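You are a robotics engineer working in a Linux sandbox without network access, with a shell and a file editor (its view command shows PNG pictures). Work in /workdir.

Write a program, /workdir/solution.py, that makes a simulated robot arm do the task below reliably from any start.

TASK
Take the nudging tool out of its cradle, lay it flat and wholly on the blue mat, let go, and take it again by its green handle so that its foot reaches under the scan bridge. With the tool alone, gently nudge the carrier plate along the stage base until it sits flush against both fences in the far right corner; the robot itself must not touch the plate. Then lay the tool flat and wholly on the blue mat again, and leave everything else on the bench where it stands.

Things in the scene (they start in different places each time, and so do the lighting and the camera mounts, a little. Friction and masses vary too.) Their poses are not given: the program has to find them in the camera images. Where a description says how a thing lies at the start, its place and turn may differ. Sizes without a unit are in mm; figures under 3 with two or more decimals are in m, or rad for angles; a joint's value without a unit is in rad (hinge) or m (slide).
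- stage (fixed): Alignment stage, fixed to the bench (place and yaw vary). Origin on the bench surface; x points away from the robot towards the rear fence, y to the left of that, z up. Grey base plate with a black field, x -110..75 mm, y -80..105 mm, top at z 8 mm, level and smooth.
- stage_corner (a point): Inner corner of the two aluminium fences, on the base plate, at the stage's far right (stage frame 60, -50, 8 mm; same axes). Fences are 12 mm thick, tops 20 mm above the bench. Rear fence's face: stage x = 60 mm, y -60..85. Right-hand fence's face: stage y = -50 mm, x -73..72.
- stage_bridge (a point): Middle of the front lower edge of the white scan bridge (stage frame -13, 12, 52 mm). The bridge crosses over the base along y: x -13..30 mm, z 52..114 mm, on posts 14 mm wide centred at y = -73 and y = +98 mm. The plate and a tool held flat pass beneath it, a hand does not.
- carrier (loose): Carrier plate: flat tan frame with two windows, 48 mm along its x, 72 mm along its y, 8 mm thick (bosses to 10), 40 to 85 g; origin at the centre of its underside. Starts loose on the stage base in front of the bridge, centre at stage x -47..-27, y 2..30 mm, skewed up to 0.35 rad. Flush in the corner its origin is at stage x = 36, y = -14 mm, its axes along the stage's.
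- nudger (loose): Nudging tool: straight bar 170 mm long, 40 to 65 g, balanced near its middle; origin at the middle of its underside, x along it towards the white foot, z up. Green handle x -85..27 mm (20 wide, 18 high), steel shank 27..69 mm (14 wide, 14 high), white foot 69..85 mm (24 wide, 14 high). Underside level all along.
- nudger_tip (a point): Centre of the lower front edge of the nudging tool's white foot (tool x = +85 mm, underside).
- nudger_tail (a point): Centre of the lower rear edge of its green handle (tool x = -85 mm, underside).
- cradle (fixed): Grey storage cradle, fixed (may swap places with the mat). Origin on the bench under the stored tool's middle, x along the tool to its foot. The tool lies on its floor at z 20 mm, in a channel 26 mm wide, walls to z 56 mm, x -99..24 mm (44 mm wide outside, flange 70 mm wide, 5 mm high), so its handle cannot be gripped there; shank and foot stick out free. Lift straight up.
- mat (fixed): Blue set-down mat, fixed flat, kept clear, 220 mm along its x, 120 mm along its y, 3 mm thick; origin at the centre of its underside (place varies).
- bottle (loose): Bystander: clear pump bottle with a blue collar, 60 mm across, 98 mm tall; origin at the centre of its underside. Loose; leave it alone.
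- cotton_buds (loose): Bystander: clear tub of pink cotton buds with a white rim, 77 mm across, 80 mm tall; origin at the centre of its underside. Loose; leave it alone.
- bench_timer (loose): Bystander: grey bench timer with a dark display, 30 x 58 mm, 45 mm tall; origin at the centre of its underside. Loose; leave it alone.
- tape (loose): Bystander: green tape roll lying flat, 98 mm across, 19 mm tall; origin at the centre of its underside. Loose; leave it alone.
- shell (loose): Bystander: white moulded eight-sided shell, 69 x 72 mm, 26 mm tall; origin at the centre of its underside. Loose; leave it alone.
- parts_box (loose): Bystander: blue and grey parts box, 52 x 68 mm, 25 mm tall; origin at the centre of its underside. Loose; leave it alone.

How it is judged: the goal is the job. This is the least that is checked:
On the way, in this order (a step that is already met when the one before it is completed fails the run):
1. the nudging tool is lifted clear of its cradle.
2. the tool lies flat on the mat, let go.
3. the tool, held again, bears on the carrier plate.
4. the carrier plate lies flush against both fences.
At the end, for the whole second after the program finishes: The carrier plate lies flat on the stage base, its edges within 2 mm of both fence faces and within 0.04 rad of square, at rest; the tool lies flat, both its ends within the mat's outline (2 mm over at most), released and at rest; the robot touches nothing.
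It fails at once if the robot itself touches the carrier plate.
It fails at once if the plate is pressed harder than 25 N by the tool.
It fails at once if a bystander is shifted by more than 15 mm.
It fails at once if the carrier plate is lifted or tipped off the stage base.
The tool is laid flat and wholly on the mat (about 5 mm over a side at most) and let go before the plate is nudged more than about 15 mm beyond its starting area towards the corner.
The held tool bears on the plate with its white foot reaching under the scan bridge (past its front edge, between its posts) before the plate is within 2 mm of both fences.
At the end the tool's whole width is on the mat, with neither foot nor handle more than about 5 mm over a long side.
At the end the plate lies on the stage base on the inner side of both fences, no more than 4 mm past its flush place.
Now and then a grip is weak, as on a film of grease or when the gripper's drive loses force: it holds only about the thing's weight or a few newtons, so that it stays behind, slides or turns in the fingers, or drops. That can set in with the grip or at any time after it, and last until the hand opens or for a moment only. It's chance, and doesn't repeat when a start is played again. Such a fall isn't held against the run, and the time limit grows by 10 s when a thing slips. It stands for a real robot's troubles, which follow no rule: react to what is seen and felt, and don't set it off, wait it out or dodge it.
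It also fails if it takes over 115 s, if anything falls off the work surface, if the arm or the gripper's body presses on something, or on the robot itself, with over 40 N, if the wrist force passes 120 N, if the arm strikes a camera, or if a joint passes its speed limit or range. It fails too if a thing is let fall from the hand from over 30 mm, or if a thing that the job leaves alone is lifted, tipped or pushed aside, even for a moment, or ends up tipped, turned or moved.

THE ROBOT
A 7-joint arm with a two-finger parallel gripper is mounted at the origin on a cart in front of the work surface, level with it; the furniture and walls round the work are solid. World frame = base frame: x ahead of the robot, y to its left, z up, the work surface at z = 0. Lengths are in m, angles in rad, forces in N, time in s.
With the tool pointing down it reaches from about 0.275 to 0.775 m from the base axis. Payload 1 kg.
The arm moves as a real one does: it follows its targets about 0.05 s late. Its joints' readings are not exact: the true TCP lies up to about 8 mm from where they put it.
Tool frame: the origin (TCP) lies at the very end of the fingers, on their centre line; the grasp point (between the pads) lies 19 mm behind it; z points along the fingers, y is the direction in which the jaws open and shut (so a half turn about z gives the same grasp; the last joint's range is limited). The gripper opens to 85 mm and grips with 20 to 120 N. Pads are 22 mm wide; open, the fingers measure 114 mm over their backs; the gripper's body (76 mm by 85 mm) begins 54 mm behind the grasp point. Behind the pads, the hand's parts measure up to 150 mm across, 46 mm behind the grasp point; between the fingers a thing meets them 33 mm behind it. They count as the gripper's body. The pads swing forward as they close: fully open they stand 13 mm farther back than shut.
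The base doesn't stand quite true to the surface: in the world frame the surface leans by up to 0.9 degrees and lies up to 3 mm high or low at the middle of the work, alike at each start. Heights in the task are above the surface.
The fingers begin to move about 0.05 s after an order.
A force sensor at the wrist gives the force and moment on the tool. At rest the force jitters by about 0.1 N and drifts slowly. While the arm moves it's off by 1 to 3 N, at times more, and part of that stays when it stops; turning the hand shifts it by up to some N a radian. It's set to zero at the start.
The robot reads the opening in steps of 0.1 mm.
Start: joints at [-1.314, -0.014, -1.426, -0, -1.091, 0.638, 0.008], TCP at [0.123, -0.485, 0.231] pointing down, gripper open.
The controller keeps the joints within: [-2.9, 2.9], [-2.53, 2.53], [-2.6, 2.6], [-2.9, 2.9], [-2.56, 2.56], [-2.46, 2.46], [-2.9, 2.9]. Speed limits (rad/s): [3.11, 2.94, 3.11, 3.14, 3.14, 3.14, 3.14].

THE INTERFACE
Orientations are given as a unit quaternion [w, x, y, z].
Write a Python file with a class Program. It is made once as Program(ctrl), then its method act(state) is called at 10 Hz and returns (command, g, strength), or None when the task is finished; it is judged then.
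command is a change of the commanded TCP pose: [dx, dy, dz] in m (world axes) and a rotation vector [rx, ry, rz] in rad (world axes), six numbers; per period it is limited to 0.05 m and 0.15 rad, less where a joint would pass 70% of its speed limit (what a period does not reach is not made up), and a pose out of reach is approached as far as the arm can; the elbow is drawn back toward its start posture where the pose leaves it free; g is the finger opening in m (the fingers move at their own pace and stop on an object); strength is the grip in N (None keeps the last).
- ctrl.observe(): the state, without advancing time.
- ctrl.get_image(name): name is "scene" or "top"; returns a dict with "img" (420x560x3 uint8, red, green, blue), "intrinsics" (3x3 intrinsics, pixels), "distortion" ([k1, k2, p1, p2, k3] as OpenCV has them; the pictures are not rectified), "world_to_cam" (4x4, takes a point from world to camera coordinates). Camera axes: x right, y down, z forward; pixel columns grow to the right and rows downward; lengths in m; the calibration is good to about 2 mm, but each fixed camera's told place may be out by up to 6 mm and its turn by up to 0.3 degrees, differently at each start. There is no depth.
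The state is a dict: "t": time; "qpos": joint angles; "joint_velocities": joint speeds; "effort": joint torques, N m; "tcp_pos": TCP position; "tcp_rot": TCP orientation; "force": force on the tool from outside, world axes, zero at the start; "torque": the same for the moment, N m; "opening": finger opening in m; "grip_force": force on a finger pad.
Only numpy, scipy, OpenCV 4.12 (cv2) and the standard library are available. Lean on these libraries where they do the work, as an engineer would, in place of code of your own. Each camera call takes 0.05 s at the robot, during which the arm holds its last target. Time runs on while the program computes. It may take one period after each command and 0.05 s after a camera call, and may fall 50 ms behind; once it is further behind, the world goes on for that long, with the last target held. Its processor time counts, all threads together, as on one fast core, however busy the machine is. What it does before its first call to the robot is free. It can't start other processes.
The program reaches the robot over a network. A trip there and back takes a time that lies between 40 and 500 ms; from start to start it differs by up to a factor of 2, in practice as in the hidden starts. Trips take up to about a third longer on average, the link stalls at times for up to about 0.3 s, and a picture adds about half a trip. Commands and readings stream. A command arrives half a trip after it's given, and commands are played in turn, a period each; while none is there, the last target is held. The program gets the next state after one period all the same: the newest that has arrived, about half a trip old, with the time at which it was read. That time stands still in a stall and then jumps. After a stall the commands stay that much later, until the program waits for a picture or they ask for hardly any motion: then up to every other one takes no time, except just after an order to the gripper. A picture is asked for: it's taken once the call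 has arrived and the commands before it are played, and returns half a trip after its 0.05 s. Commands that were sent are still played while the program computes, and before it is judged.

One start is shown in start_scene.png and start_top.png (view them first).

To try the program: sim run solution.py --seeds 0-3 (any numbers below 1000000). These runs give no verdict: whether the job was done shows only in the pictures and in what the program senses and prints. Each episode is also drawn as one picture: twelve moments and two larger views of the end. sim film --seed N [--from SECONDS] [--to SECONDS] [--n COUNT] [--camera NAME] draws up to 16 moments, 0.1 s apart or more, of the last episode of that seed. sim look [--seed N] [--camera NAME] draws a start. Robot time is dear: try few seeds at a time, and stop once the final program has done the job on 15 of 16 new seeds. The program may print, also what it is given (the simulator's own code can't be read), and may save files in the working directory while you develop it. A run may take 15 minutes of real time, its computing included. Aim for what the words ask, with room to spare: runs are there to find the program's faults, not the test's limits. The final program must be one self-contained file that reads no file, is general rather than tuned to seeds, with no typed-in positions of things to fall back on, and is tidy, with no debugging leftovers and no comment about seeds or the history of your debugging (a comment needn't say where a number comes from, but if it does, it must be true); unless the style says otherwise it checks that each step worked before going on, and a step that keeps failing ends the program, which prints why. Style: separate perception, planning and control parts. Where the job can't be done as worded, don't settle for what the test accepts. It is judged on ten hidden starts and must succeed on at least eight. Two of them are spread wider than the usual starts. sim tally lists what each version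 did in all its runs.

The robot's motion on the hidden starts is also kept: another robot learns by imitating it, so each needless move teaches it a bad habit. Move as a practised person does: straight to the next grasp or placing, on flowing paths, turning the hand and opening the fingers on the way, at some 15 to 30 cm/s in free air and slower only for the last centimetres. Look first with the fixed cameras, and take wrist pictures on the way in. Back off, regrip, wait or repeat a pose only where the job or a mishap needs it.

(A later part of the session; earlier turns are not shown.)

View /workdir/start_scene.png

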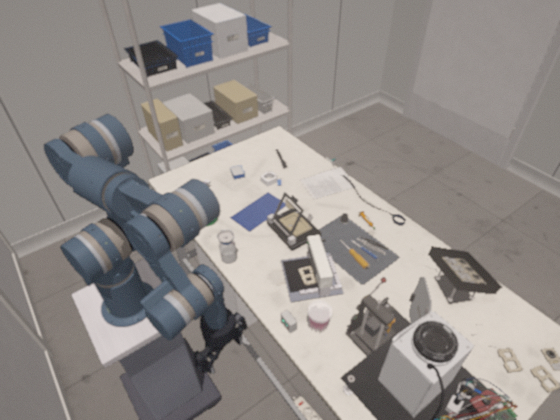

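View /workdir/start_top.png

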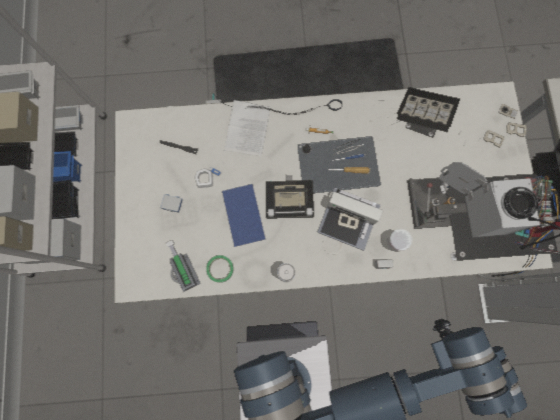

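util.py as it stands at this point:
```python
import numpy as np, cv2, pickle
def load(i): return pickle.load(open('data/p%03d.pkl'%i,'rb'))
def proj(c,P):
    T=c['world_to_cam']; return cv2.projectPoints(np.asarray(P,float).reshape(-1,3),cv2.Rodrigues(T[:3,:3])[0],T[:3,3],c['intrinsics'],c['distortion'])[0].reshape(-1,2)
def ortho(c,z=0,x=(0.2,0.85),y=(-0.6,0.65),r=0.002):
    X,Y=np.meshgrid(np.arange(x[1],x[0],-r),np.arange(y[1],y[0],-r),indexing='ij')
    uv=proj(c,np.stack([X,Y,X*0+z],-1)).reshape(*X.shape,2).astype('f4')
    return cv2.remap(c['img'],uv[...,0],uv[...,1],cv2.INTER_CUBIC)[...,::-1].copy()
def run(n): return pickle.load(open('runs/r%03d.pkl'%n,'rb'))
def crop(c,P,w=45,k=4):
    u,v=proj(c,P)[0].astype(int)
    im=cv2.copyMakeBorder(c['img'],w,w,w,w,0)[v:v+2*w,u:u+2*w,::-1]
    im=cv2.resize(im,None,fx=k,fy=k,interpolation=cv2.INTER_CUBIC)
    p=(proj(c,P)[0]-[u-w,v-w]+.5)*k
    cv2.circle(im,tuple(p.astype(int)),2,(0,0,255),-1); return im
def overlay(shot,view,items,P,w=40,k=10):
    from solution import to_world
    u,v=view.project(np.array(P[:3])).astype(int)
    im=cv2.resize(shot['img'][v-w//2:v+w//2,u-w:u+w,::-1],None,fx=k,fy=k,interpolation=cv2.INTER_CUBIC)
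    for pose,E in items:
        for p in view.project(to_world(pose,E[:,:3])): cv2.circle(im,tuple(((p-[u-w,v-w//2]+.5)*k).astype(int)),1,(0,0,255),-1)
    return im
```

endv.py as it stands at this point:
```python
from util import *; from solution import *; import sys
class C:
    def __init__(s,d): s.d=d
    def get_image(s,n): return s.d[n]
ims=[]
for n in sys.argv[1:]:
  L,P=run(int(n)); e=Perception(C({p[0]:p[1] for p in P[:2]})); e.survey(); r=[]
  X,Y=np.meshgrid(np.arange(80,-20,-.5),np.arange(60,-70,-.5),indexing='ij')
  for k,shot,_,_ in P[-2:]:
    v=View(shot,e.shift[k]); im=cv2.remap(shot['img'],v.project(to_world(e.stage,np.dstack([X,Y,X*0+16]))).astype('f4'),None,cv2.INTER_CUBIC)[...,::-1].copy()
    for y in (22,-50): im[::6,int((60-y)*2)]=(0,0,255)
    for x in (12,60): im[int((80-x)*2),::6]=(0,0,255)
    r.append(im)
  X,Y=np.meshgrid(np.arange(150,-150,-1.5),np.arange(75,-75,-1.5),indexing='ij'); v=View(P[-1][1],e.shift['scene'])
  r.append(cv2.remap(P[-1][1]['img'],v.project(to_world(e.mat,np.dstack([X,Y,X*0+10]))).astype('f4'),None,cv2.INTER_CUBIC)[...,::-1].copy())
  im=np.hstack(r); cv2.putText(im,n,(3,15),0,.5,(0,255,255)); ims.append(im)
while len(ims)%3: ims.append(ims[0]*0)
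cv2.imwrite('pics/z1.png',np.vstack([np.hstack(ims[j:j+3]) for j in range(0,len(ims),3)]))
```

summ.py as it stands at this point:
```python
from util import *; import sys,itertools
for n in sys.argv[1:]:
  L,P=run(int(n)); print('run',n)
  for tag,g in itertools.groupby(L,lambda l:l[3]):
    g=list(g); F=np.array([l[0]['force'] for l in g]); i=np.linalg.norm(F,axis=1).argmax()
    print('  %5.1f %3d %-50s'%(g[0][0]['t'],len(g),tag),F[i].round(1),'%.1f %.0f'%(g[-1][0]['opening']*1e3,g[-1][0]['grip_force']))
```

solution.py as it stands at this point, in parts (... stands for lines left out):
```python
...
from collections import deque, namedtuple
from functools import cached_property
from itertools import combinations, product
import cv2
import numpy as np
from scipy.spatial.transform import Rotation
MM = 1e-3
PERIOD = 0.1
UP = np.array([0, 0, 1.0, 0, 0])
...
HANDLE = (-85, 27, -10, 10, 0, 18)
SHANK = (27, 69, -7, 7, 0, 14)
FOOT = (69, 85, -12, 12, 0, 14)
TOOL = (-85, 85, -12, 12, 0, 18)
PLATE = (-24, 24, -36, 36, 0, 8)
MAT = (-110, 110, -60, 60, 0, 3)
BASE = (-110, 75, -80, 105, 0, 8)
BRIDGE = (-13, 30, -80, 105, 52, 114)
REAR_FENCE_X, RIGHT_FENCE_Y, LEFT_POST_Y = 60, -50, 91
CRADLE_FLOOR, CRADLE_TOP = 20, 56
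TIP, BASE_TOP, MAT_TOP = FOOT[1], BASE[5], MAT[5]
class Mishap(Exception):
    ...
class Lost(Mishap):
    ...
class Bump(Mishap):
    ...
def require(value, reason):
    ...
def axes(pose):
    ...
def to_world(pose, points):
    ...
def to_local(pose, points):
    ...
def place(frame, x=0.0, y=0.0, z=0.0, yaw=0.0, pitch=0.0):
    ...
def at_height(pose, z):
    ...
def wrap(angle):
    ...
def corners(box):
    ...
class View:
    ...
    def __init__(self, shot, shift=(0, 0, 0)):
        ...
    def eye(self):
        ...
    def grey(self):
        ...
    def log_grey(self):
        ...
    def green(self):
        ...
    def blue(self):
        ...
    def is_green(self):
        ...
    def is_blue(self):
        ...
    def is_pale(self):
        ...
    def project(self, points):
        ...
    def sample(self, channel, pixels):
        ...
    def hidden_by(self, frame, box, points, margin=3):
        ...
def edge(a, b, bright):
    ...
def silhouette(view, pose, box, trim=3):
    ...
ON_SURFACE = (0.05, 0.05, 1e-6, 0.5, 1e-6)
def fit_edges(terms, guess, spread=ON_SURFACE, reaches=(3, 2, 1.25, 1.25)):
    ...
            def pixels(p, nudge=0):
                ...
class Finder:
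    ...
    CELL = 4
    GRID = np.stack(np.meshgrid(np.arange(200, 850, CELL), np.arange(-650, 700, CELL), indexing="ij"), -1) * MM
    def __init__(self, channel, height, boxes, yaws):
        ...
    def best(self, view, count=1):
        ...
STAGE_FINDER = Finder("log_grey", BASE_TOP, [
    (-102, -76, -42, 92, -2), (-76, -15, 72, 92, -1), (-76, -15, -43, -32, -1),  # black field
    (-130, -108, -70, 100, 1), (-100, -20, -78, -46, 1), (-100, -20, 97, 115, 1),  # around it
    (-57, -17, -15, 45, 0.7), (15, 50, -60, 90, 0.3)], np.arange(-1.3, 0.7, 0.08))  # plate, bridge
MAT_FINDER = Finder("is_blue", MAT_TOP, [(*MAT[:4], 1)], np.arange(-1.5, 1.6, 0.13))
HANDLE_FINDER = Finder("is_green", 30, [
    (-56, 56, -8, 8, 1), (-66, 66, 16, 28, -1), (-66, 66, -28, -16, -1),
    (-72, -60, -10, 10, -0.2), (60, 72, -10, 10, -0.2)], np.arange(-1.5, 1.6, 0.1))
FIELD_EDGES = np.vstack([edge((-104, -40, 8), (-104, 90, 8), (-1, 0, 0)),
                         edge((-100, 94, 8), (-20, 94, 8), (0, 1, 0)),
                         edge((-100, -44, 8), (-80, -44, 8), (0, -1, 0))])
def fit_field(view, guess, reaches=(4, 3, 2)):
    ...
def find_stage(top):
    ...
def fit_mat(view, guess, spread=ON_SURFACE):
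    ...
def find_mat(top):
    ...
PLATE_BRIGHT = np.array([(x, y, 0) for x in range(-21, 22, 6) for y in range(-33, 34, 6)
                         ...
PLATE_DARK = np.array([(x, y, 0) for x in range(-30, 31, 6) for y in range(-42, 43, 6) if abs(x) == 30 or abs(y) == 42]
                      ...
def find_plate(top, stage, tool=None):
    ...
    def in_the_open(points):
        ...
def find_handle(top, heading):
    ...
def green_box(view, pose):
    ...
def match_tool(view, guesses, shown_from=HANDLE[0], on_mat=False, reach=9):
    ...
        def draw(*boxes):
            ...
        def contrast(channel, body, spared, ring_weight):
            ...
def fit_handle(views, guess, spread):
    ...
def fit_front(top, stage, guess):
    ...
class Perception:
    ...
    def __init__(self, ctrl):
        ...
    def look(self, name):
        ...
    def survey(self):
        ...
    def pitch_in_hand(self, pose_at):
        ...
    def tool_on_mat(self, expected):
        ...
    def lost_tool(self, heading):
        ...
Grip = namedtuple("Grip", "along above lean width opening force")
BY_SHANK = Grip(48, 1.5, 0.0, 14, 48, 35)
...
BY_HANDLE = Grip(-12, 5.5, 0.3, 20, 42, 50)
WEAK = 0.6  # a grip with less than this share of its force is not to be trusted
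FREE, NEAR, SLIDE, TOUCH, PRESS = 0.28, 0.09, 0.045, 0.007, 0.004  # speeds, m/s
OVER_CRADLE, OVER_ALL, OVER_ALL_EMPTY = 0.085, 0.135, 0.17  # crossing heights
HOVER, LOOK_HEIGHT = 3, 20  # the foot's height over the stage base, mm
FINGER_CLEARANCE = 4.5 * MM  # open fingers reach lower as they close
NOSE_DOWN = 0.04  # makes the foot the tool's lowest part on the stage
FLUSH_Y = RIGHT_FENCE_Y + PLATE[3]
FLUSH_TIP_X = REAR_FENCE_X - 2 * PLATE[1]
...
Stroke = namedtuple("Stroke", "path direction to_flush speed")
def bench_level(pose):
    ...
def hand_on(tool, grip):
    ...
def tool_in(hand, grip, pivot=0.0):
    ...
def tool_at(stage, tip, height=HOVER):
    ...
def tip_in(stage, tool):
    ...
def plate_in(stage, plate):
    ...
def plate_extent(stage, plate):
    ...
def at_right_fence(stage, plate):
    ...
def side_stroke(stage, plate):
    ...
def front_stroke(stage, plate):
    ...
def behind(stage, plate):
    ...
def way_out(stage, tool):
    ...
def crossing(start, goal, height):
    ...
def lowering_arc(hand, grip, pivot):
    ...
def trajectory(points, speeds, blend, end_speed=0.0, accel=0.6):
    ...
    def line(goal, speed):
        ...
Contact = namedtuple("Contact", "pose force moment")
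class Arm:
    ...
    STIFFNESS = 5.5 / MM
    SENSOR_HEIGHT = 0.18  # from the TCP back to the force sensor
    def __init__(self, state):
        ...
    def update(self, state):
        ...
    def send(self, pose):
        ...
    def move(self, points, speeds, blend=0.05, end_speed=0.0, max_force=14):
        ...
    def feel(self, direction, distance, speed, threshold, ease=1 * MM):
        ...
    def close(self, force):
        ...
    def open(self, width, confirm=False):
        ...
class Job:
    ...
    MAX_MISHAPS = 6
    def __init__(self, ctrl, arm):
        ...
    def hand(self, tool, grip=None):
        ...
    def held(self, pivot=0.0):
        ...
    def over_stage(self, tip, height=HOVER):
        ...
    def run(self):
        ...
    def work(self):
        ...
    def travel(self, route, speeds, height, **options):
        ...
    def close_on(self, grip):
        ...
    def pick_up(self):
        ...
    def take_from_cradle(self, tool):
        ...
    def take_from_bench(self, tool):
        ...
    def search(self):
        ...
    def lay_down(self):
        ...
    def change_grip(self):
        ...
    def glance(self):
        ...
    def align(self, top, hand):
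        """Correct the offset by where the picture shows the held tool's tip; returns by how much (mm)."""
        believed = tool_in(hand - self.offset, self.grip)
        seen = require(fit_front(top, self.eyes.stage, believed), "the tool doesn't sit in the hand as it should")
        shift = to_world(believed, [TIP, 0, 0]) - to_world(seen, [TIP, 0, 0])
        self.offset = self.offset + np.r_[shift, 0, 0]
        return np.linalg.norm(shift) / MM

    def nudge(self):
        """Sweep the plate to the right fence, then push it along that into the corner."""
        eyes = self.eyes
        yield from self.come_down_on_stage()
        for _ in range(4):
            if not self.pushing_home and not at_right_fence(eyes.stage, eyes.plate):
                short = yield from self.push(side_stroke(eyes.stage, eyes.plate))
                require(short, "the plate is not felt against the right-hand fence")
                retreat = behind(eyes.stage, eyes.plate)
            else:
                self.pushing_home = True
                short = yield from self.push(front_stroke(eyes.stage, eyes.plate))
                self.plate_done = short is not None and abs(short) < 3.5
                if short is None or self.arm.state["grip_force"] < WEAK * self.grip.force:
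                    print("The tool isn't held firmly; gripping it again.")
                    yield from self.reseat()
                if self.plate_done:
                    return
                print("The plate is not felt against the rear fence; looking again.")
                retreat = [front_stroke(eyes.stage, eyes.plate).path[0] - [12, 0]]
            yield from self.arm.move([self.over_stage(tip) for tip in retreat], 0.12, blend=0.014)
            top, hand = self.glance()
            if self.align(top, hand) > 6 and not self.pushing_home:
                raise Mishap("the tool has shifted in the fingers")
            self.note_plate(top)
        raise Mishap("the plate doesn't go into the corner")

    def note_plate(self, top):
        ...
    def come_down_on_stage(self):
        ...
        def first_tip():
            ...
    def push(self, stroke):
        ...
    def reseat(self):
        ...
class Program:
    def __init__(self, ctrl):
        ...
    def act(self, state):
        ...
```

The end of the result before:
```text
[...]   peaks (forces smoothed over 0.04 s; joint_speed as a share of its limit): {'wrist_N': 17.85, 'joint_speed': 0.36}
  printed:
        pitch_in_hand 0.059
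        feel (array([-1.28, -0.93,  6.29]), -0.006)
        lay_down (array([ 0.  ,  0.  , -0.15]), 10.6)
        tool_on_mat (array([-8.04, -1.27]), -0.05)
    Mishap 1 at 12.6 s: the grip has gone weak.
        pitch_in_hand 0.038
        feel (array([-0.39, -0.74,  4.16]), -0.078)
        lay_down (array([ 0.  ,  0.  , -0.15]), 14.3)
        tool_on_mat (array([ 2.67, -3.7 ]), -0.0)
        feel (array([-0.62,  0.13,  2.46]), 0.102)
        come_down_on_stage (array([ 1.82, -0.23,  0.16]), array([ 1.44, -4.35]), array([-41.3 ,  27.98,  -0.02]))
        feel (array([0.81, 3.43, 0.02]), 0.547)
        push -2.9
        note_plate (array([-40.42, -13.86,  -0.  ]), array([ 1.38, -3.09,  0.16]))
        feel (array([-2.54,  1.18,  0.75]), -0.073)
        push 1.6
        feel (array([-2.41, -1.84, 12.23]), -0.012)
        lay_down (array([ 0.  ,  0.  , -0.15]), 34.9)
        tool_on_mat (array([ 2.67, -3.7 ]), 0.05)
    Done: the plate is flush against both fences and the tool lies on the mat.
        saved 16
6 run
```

```bash
cd /workdir; cat > t9.py <<'E'
from util import *; from solution import *; import solution,sys,time
np.set_printoptions(suppress=True,linewidth=200,precision=3)
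class C:
    def __init__(s,d): s.d=d
    def get_image(s,n): return s.d[n]
f=solution.match_tool
def g(*a,**k):
    r=f(*a,**k); print('sc %.2f'%r[0],end=' '); return r
solution.match_tool=g
f2=solution.fit_edges
last=[0]
def g2(*a,**k):
    r=f2(*a,**k); last[0]=r[1]; return r
solution.fit_edges=g2
for n in range(int(sys.argv[1]),int(sys.argv[2])+1):
  L,P=run(n); c=C({p[0]:p[1] for p in P[:2]}); e=Perception(c); e.survey(); print(n,end=': ')
  for k,shot,st,tg in P[2:-2]:
    if k=='top' and np.linalg.norm(tg[:2]-e.stage[:2])<.25:
      b=tool_in(np.r_[st['tcp_pos'],tg[3:]],BY_HANDLE); r=fit_front(View(shot,e.shift[k]),e.stage,b)
      m=Rotation.from_quat(np.roll(st['tcp_rot'],-1)).as_matrix()
      print('sup %.2f'%last[0],'joint yaw %.3f'%(np.arctan2(-m[0,1],m[1,1])+np.pi-tg[3]-2*np.pi*(np.arctan2(-m[0,1],m[1,1])>0)),None if r is None else ('seen yaw %.3f'%(r[3]-tg[3]),(tip_in(e.stage,r)-tip_in(e.stage,b))[:2].round(1)),end=' | ')
  print()
E
python3 t9.py 6 17; python3 endv.py 12 13 14 15 16 17
```

View /workdir/pics/z1.png

```text
6: sc 0.87 sup 1.00 joint yaw 0.000 ('seen yaw -0.002', array([ 1.3, -3.7])) | sc 0.81 sup 0.86 joint yaw -0.001 ('seen yaw 0.007', array([ 1.2, -2.6])) | 
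7: sc 0.85 sup 1.00 joint yaw -0.001 ('seen yaw 0.004', array([-3.1, -2.3])) | sc 0.77 sup 0.85 joint yaw -0.001 ('seen yaw 0.016', array([-3.1, -0.8])) | 
8: sc 0.89 sup 0.97 joint yaw 0.000 ('seen yaw 0.002', array([-3.7,  5.3])) | sc 0.79 sup 0.87 joint yaw -0.001 ('seen yaw 0.015', array([-3.5,  7.5])) | 
9: sc 0.75 sup 0.93 joint yaw -0.001 ('seen yaw -0.003', array([-5. ,  3.3])) | sc 0.68 sup 0.95 joint yaw -0.001 ('seen yaw 0.007', array([-5.6,  3.8])) | sc 0.82 sup 0.87 joint yaw -0.001 ('seen yaw 0.019', array([-5.7,  6.6])) | 
10: sc 0.92 sup 0.98 joint yaw -0.002 ('seen yaw -0.005', array([15.9, -2.5])) | sc 0.82 sup 0.86 joint yaw -0.001 ('seen yaw 0.006', array([15.8, -0.6])) | 
11: sc 0.62 sup 0.92 joint yaw 0.000 ('seen yaw -0.003', array([-1.9,  1.7])) | sc 0.74 sup 0.87 joint yaw -0.001 ('seen yaw 0.018', array([-1.5,  4.4])) | 
12: sc 0.80 sup 0.97 joint yaw -0.000 ('seen yaw 0.003', array([-1.5, -0.3])) | sc 0.85 sup 0.79 joint yaw -0.001 ('seen yaw 0.017', array([-2.4,  2.7])) | 
13: sc 0.57 sup 0.98 joint yaw -0.001 ('seen yaw 0.009', array([-5.5,  6.1])) | sc 0.66 sup 0.85 joint yaw -0.001 ('seen yaw 0.013', array([-7. ,  7.7])) | 
14: sc 0.81 sup 0.97 joint yaw -0.000 ('seen yaw 0.006', array([-4.3,  0.5])) | sc 0.79 sup 0.88 joint yaw -0.001 ('seen yaw 0.015', array([-4.3,  2.2])) | 
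15: sc 0.66 sup 0.97 joint yaw -0.001 ('seen yaw -0.009', array([-3.5,  3.3])) | sc 0.77 sup 0.85 joint yaw -0.001 ('seen yaw 0.014', array([-4.4,  6.5])) | 
16: sc 0.75 sup 0.97 joint yaw -0.001 ('seen yaw -0.002', array([-1.8, -0.5])) | sc 0.83 sup 0.84 joint yaw -0.001 ('seen yaw 0.012', array([-2.6,  2.1])) | 
17: sc 0.82 sup 0.98 joint yaw -0.001 ('seen yaw 0.009', array([-8.1, -5.8])) | sc 0.79 sup 0.84 joint yaw -0.001 ('seen yaw 0.016', array([-7.7, -4.8])) |
```

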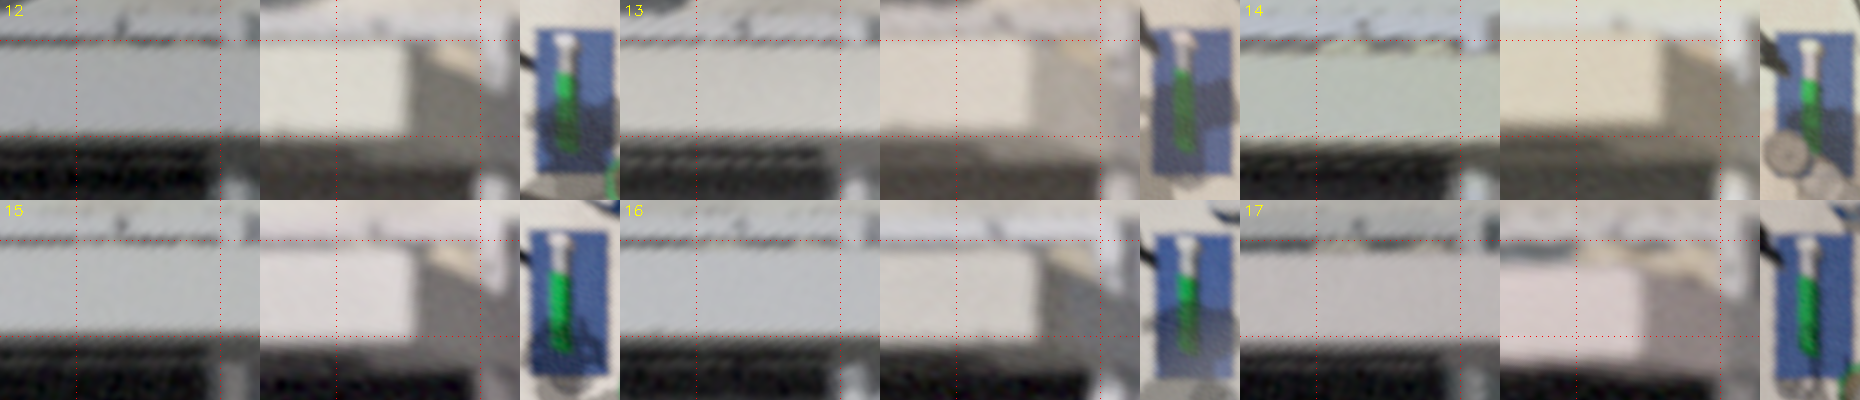

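```bash
cd /workdir; python3 - <<'E'
s=open('solution.py').read()
def rep(a,b):
    global s
    assert a in s,a
    s=s.replace(a,b)
rep('''        shift = to_world(believed, [TIP, 0, 0]) - to_world(seen, [TIP, 0, 0])
        self.offset = self.offset + np.r_[shift, 0, 0]
        return np.linalg.norm(shift) / MM''','''        self.offset = hand - hand_on(seen, self.grip)
        return np.linalg.norm(tip_in(self.eyes.stage, seen) - tip_in(self.eyes.stage, believed))''')
rep("Correct the offset by where the picture shows the held tool's tip; returns by how much (mm).","Correct the offset by where the picture shows the held tool; returns how far (mm) its tip was out.")
rep("    slow = 4\n","    slow = 5\n")
rep("abs(short) < 3.5","abs(short) < 4")
open('solution.py','w').write(s)
E
cat > inj.sh <<'E'
# usage: inj.sh name seed tagsubstring occurrence step duration g_mm
cat solution.py devtail.py > dev_$1.py
cat >> dev_$1.py <<F
_S=dict(occ=0,n=0,last=False,on=None)
def FAULT(s,st,tag,c):
    m="$3" in tag
    if m and not _S['last']: _S['occ']+=1; _S['n']=0
    _S['last']=m; _S['n']+=m
    if m and _S['occ']==$4 and _S['n']==$5: _S['on']=$6; print('    INJECT',st['t'])
    if c[1]>0 and _S['on']: _S['on']=0
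    if _S['on']:
        _S['on']-=1; return c[0],$7*1e-3,c[2]
    return c
F
sim run dev_$1.py --seeds $2 | grep -v -e feel -e '^1 run' | cut -c1-170
E
bash inj.sh a 20 take_from_cradle/move 1 1 99 14.1; bash inj.sh b 21 lay_down/travel 1 7 4 25;  bash inj.sh c 22 lay_down/travel 1 4 2 14.4; bash inj.sh d 23 come_down_on_stage/travel 1 21 4 30
```

```text
seed 20: ran (35.78 s, 0.27 s of it while the program computed)
  peaks (forces smoothed over 0.04 s; joint_speed as a share of its limit): {'wrist_N': 15.26, 'joint_speed': 0.33}
  printed:
        INJECT 6.2333
        pitch_in_hand None
    The tool hangs in the fingers; putting it back to grip it again.
        pitch_in_hand -0.004
        lay_down (array([0.  , 0.  , 0.35]), 13.8)
        tool_on_mat (array([-3.3 , -7.04]), -0.0)
        come_down_on_stage (array([-3.45,  7.75, -0.47]), array([2.83, 2.45]), array([-37.61,   3.2 ,   0.35]))
        push -1.7
        note_plate (array([-35.01, -14.44,   0.  ]), array([-2.82,  7.56, -0.47]))
        push 1.6
        lay_down (array([0.  , 0.  , 0.35]), 32.7)
        tool_on_mat (array([-3.3 , -7.04]), -0.0)
    Done: the plate is flush against both fences and the tool lies on the mat.
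        saved 18
seed 20 drawn, picture: /workdir/pics/film_43_20.png
seed 21: ran (49.12 s, 0.36 s of it while the program computed)
  peaks (forces smoothed over 0.04 s; joint_speed as a share of its limit): {'wrist_N': 24.21, 'joint_speed': 0.4}
  printed:
        pitch_in_hand -0.026
        INJECT 8.475
    Mishap 1 at 9.3 s: the tool slipped out of the fingers.
        lost_tool [531.95 293.15   5.38   0.35   0.13]
        pitch_in_hand 0.078
        lay_down (array([0.  , 0.  , 8.89]), 21.7)
        tool_on_mat (array([4.88, 3.82]), 0.05)
        come_down_on_stage (array([ 1.33, -9.6 , -4.31]), array([0.72, 1.37]), array([-33.02,  28.23,  -0.3 ]))
        push -3.6
        note_plate (array([-33.26, -14.31,  -0.  ]), array([  1.46, -10.37,  -4.32]))
        push 0.3
        lay_down (array([ 0.  ,  0.  , -1.49]), 45.9)
        tool_on_mat (array([4.89, 3.82]), -0.0)
    Done: the plate is flush against both fences and the tool lies on the mat.
        saved 19
seed 21 drawn, picture: /workdir/pics/film_44_21.png
seed 22: stopped at 13.21 s: the force at the wrist passed 120 N (13.21 s, 0.36 s of it while the program computed)
  peaks (forces smoothed over 0.04 s; joint_speed as a share of its limit): {'wrist_N': 124.52, 'joint_speed': 0.4}
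  printed:
        pitch_in_hand 0.022
        INJECT 7.6333
    Mishap 1 at 8.2 s: the tool slipped out of the fingers.
        lost_tool [553.7  158.08   0.36   0.43   0.12]
seed 22 drawn, picture: /workdir/pics/film_45_22.png
seed 23: ran (50.48 s, 0.35 s of it while the program computed)
  peaks (forces smoothed over 0.04 s; joint_speed as a share of its limit): {'wrist_N': 18.86, 'joint_speed': 0.45}
  printed:
        pitch_in_hand 0.044
        lay_down (array([0.  , 0.  , 0.01]), 10.3)
        tool_on_mat (array([ 3.19, -3.29]), -0.0)
        INJECT 14.1833
    Mishap 1 at 14.6 s: the grip has gone weak.
        pitch_in_hand 0.746
    Mishap 2 at 15.4 s: the tool slipped out of the fingers.
        lost_tool [474.3   90.25   1.16  -1.04  -0.27]
        pitch_in_hand -0.032
        lay_down (array([0.  , 0.  , 0.01]), 26.6)
        tool_on_mat (array([ 3.19, -3.29]), -0.05)
        come_down_on_stage (array([ 3.89, -1.45, -0.91]), array([0.06, 4.89]), array([-33.72,  25.83,  -0.21]))
        push -2.4
        note_plate (array([-33.6 , -12.86,  -0.01]), array([ 3.64, -2.76, -0.93]))
        push 1.1
        lay_down (array([0.  , 0.  , 0.01]), 47.4)
        tool_on_mat (array([ 3.19, -3.29]), -0.0)
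    Done: the plate is flush against both fences and the tool lies on the mat.
        saved 20
seed 23 drawn, picture: /workdir/pics/film_46_23.png
```

```bash
cd /workdir; sim film --seed 22 --from 7.4 --to 13.2 --n 12 --camera top; cat > lv.py <<'E'
from util import *; import sys
ims=[]
for n in sys.argv[1:]:
  L,P=run(int(n))
  for i,(k,shot,st,tg) in enumerate(P[2:-2]):
    if k=='top' and tg[2]>.19:
      for j in (0,1): 
        p=P[2+i+j]; ims.append(crop(p[1],(.5,.15,0),75,3))
while len(ims)%4: ims.append(ims[0]*0)
cv2.imwrite('pics/z1.png',np.vstack([np.hstack(ims[j:j+4]) for j in range(0,len(ims),4)]))
E
python3 lv.py 19 20; python3 summ.py 19 20 | grep -v nudge/g/push | head -50; ls pics | tail -3
```

View /workdir/pics/z1.png

View /workdir/pics/film_45_22.png

```text
picture: /workdir/pics/part_0_22.png
run 19
    0.0  50 pick_up/take_from_cradle/travel/move               [0.2 3.1 1.6] 48.0 0
    5.9   8 pick_up/take_from_cradle/close_on/close            [-0.1 -3.9  2. ] 13.0 33
    6.7   7 pick_up/take_from_cradle/move                      [ 2.  -5.6  2.9] 13.0 33
    7.4  15 g/lay_down/travel/move                             [-0.6  0.3 -2.3] 15.5 0
    9.3   2 search/open                                        [-0.1 -0.1  1.1] 0.0 0
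    9.6  20 search/move                                        [ 2.5 -1.4 -0.1] 48.0 0
   11.6  22 pick_up/take_from_bench/travel/move                [-1.5 -1.2  0.9] 55.0 0
   14.7  27 pick_up/take_from_bench/g/feel                     [-0.8  0.  -0.7] 55.0 0
   17.4   4 pick_up/take_from_bench/move                       [-0.4 -0.1 -0.1] 55.0 0
   17.7   8 pick_up/take_from_bench/close_on/close             [-3.4 -1.1 12.3] 17.9 48
   18.6  22 g/lay_down/travel/move                             [ 1.3 -1.8 -0. ] 17.9 48
   21.2   3 g/lay_down/g/feel                                  [-1.7  0.   4.8] 17.9 49
   21.5   2 g/lay_down/open                                    [-6.6 -1.9 24.4] 17.9 50
   21.7   6 change_grip/move                                   [-3.5 -0.9 13.5] 42.0 0
   22.3  29 change_grip/g/feel                                 [-3.8 -1.5  9.5] 42.0 5
   25.6   2 change_grip/move                                   [-8.2 -2.6 19.3] 42.0 10
   25.8   7 change_grip/close_on/close                         [-9.4 -2.9 22.3] 18.9 58
   26.5  29 nudge/g/come_down_on_stage/travel/move             [ 6.3 -3.1 12.5] 18.9 50
   29.4   7 nudge/g/come_down_on_stage/move                    [ 0.  -0.1 -1.5] 18.9 50
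   30.5  17 nudge/g/come_down_on_stage/g/feel                  [-0.6  0.2  1.5] 18.9 50
   35.5  11 nudge/move                                         [2.8 9.2 0.1] 18.9 50
   40.8  36 g/lay_down/travel/move                             [-6.4  3.4  1.2] 18.9 50
   44.5  12 g/lay_down/g/feel                                  [-0.4  0.4 -2.6] 18.9 51
   45.6   2 g/lay_down/open                                    [-5.4 -0.5 12.7] 18.9 58
   45.9   7 move                                               [-7.9 -0.7 18.3] 42.0 0
   46.5   1                                                    [-0.1  0.3 -0.8] 42.0 0
run 20
    0.0  44 pick_up/take_from_cradle/travel/move               [-1.1  0.9  1.9] 48.0 0
    5.1   7 pick_up/take_from_cradle/close_on/close            [-1.4  1.   3.5] 12.9 39
    5.8   7 pick_up/take_from_cradle/move                      [-1.1  2.2  5.2] 12.9 39
    6.5  19 g/lay_down/travel/move                             [-1.   2.4 -0.6] 12.9 39
    8.7  14 g/lay_down/g/feel                                  [-3.1 -0.2  8.4] 12.9 40
   10.1   2 g/lay_down/open                                    [-4.6 -1.5 15.8] 12.9 41
   10.3   9 change_grip/move                                   [-4.7 -1.6 16.6] 42.0 0
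   11.2   6 change_grip/close_on/close                         [-1.4  0.3 -1.6] 18.5 53
   12.2  24 nudge/g/come_down_on_stage/travel/move             [ 0.6  1.2 -2.4] 18.5 53
   14.6   4 g/lay_down/travel/move                             [-1.2  1.4  0.5] 20.4 0
   15.4   2 search/open                                        [-2.1 -1.8  0.9] 0.0 0
   15.6   9 search/move                                        [-0.3  2.9  1.1] 48.0 0
   16.5  24 pick_up/take_from_bench/travel/move                [-1.5  1.3  0.5] 55.0 0
   19.5  15 pick_up/take_from_bench/g/feel                     [-1.8  0.2  3. ] 55.0 0
   21.0   2 pick_up/take_from_bench/move                       [-4.5 -0.   6.8] 55.0 0
   21.2   7 pick_up/take_from_bench/close_on/close             [-4.2 -1.3 -0.1] 18.6 48
   21.9  32 g/lay_down/travel/move                             [ 1.7 -1.3  0.4] 18.6 48
   25.5   9 g/lay_down/g/feel                                  [-1.8  0.8  2.1] 18.6 49
   26.4   2 g/lay_down/open                                    [-2.2  0.6  3.5] 18.6 49
   26.6   6 change_grip/move                                   [-2.1  0.8  4.8] 42.0 0
   27.2   6 change_grip/close_on/close                         [-0.9  0.8  2.6] 18.5 51
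   28.1  36 nudge/g/come_down_on_stage/travel/move             [-1.6  2.6 -0.8] 18.5 51
part_0_22.png
z1.png
z2.png
```

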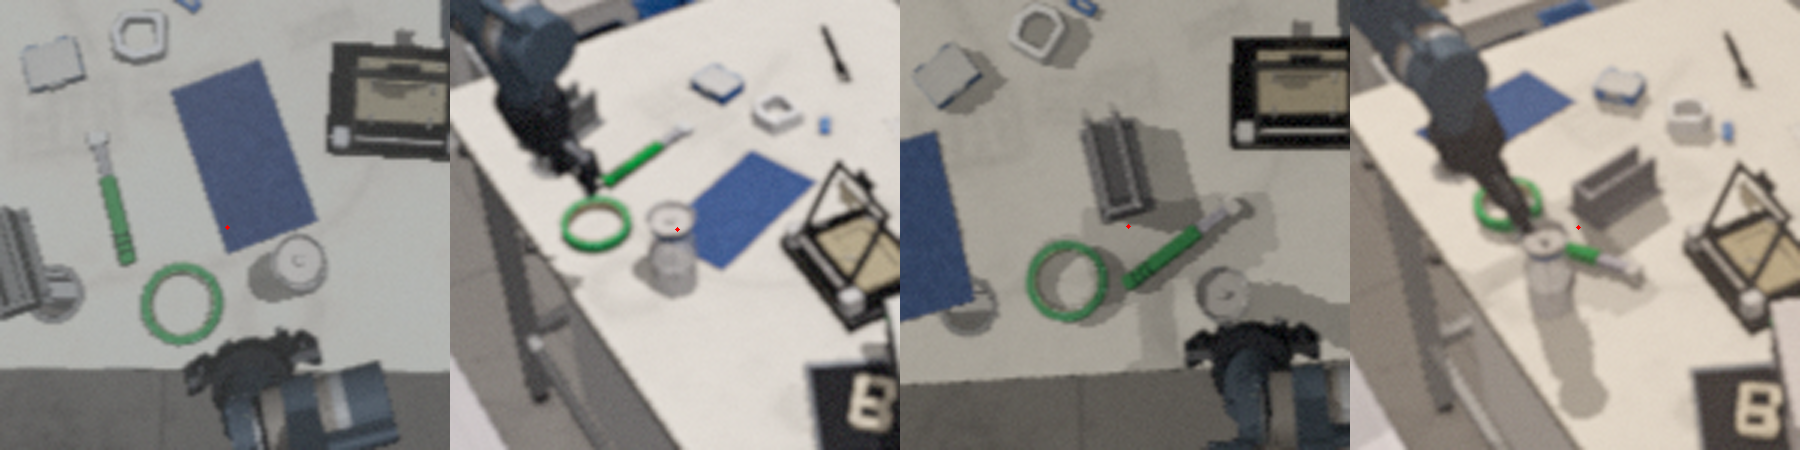

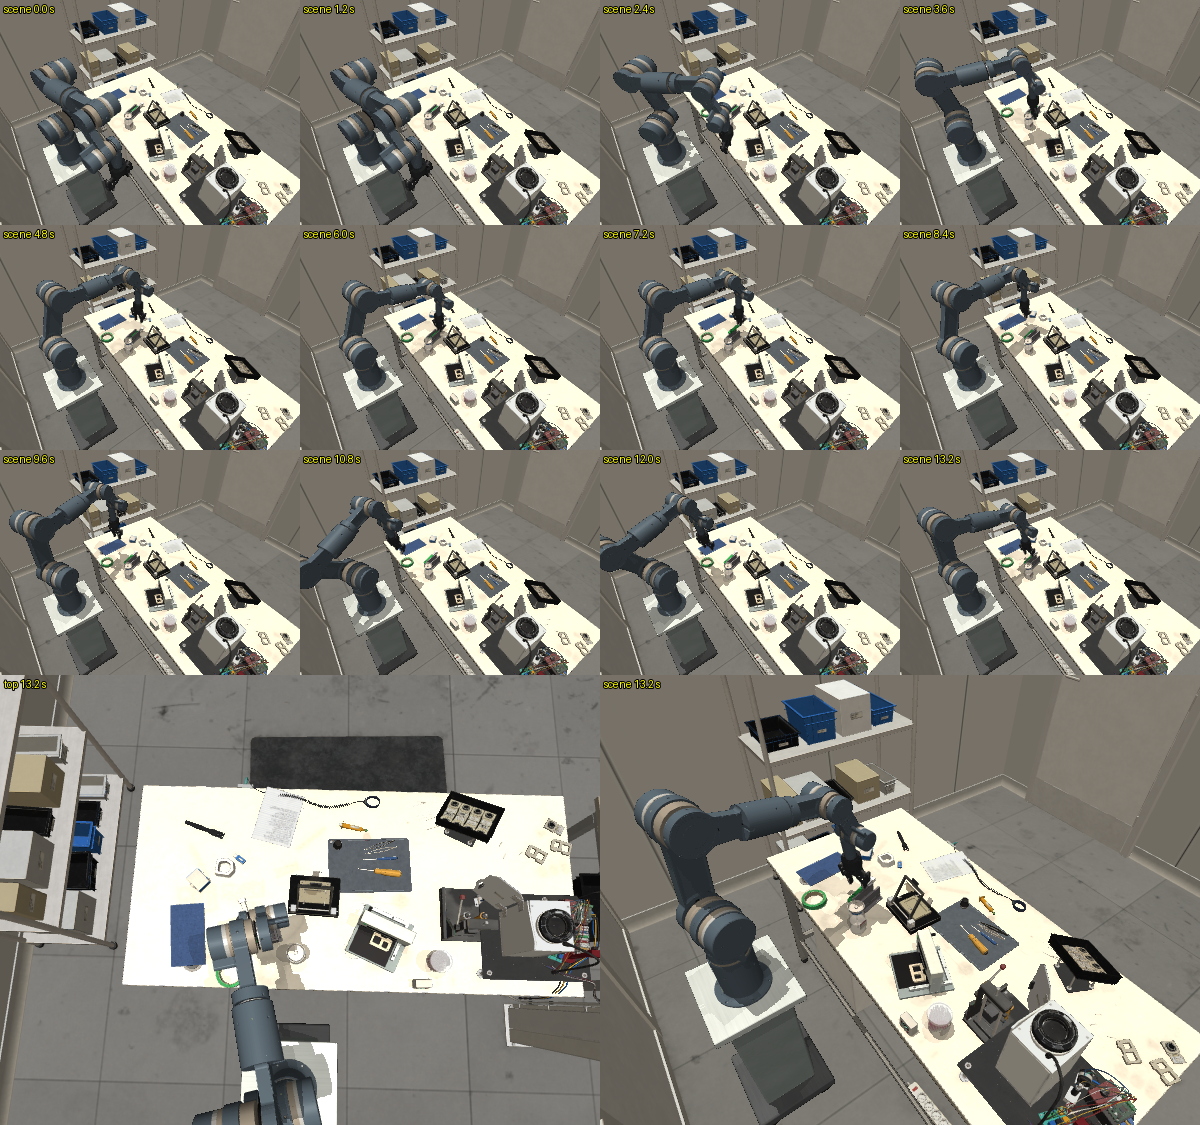

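```bash
cd /workdir; cat > weak.py <<'E'
from util import *; import sys,itertools
for n in range(int(sys.argv[1]),int(sys.argv[2])+1):
  L,P=run(n)
  for held,g in itertools.groupby(L,lambda l:l[2]==0):
    g=list(g)
    if not held or len(g)<10: continue
    g=g[7:]; f=np.array([l[0]['grip_force'] for l in g]); m=np.percentile(f,95)
    w=f<.75*max(m,33)
    if w[1:].any(): print(n,'t0 %.1f'%g[0][0]['t'],'len',len(g),'weak from',w.argmax(),'n',w.sum(),g[w.argmax()][3],'F',f[w].round()[:12],'open',np.array([l[0]['opening']*1e3 for l in g])[w].round(1)[[0,-1]])
E
python3 weak.py 4 17
```

```text
5 t0 12.3 len 359 weak from 1 n 358 nudge/g/come_down_on_stage/travel/move F [22. 21. 21. 21. 21. 21. 21. 21. 21. 21. 21. 21.] open [19.4 19.5]
9 t0 12.7 len 69 weak from 35 n 1 g/lay_down/travel/move F [7.] open [19.8 19.8]
11 t0 13.2 len 29 weak from 10 n 1 g/lay_down/travel/move F [5.] open [19.8 19.8]
15 t0 12.5 len 28 weak from 8 n 1 g/lay_down/travel/move F [7.] open [19.8 19.8]
```

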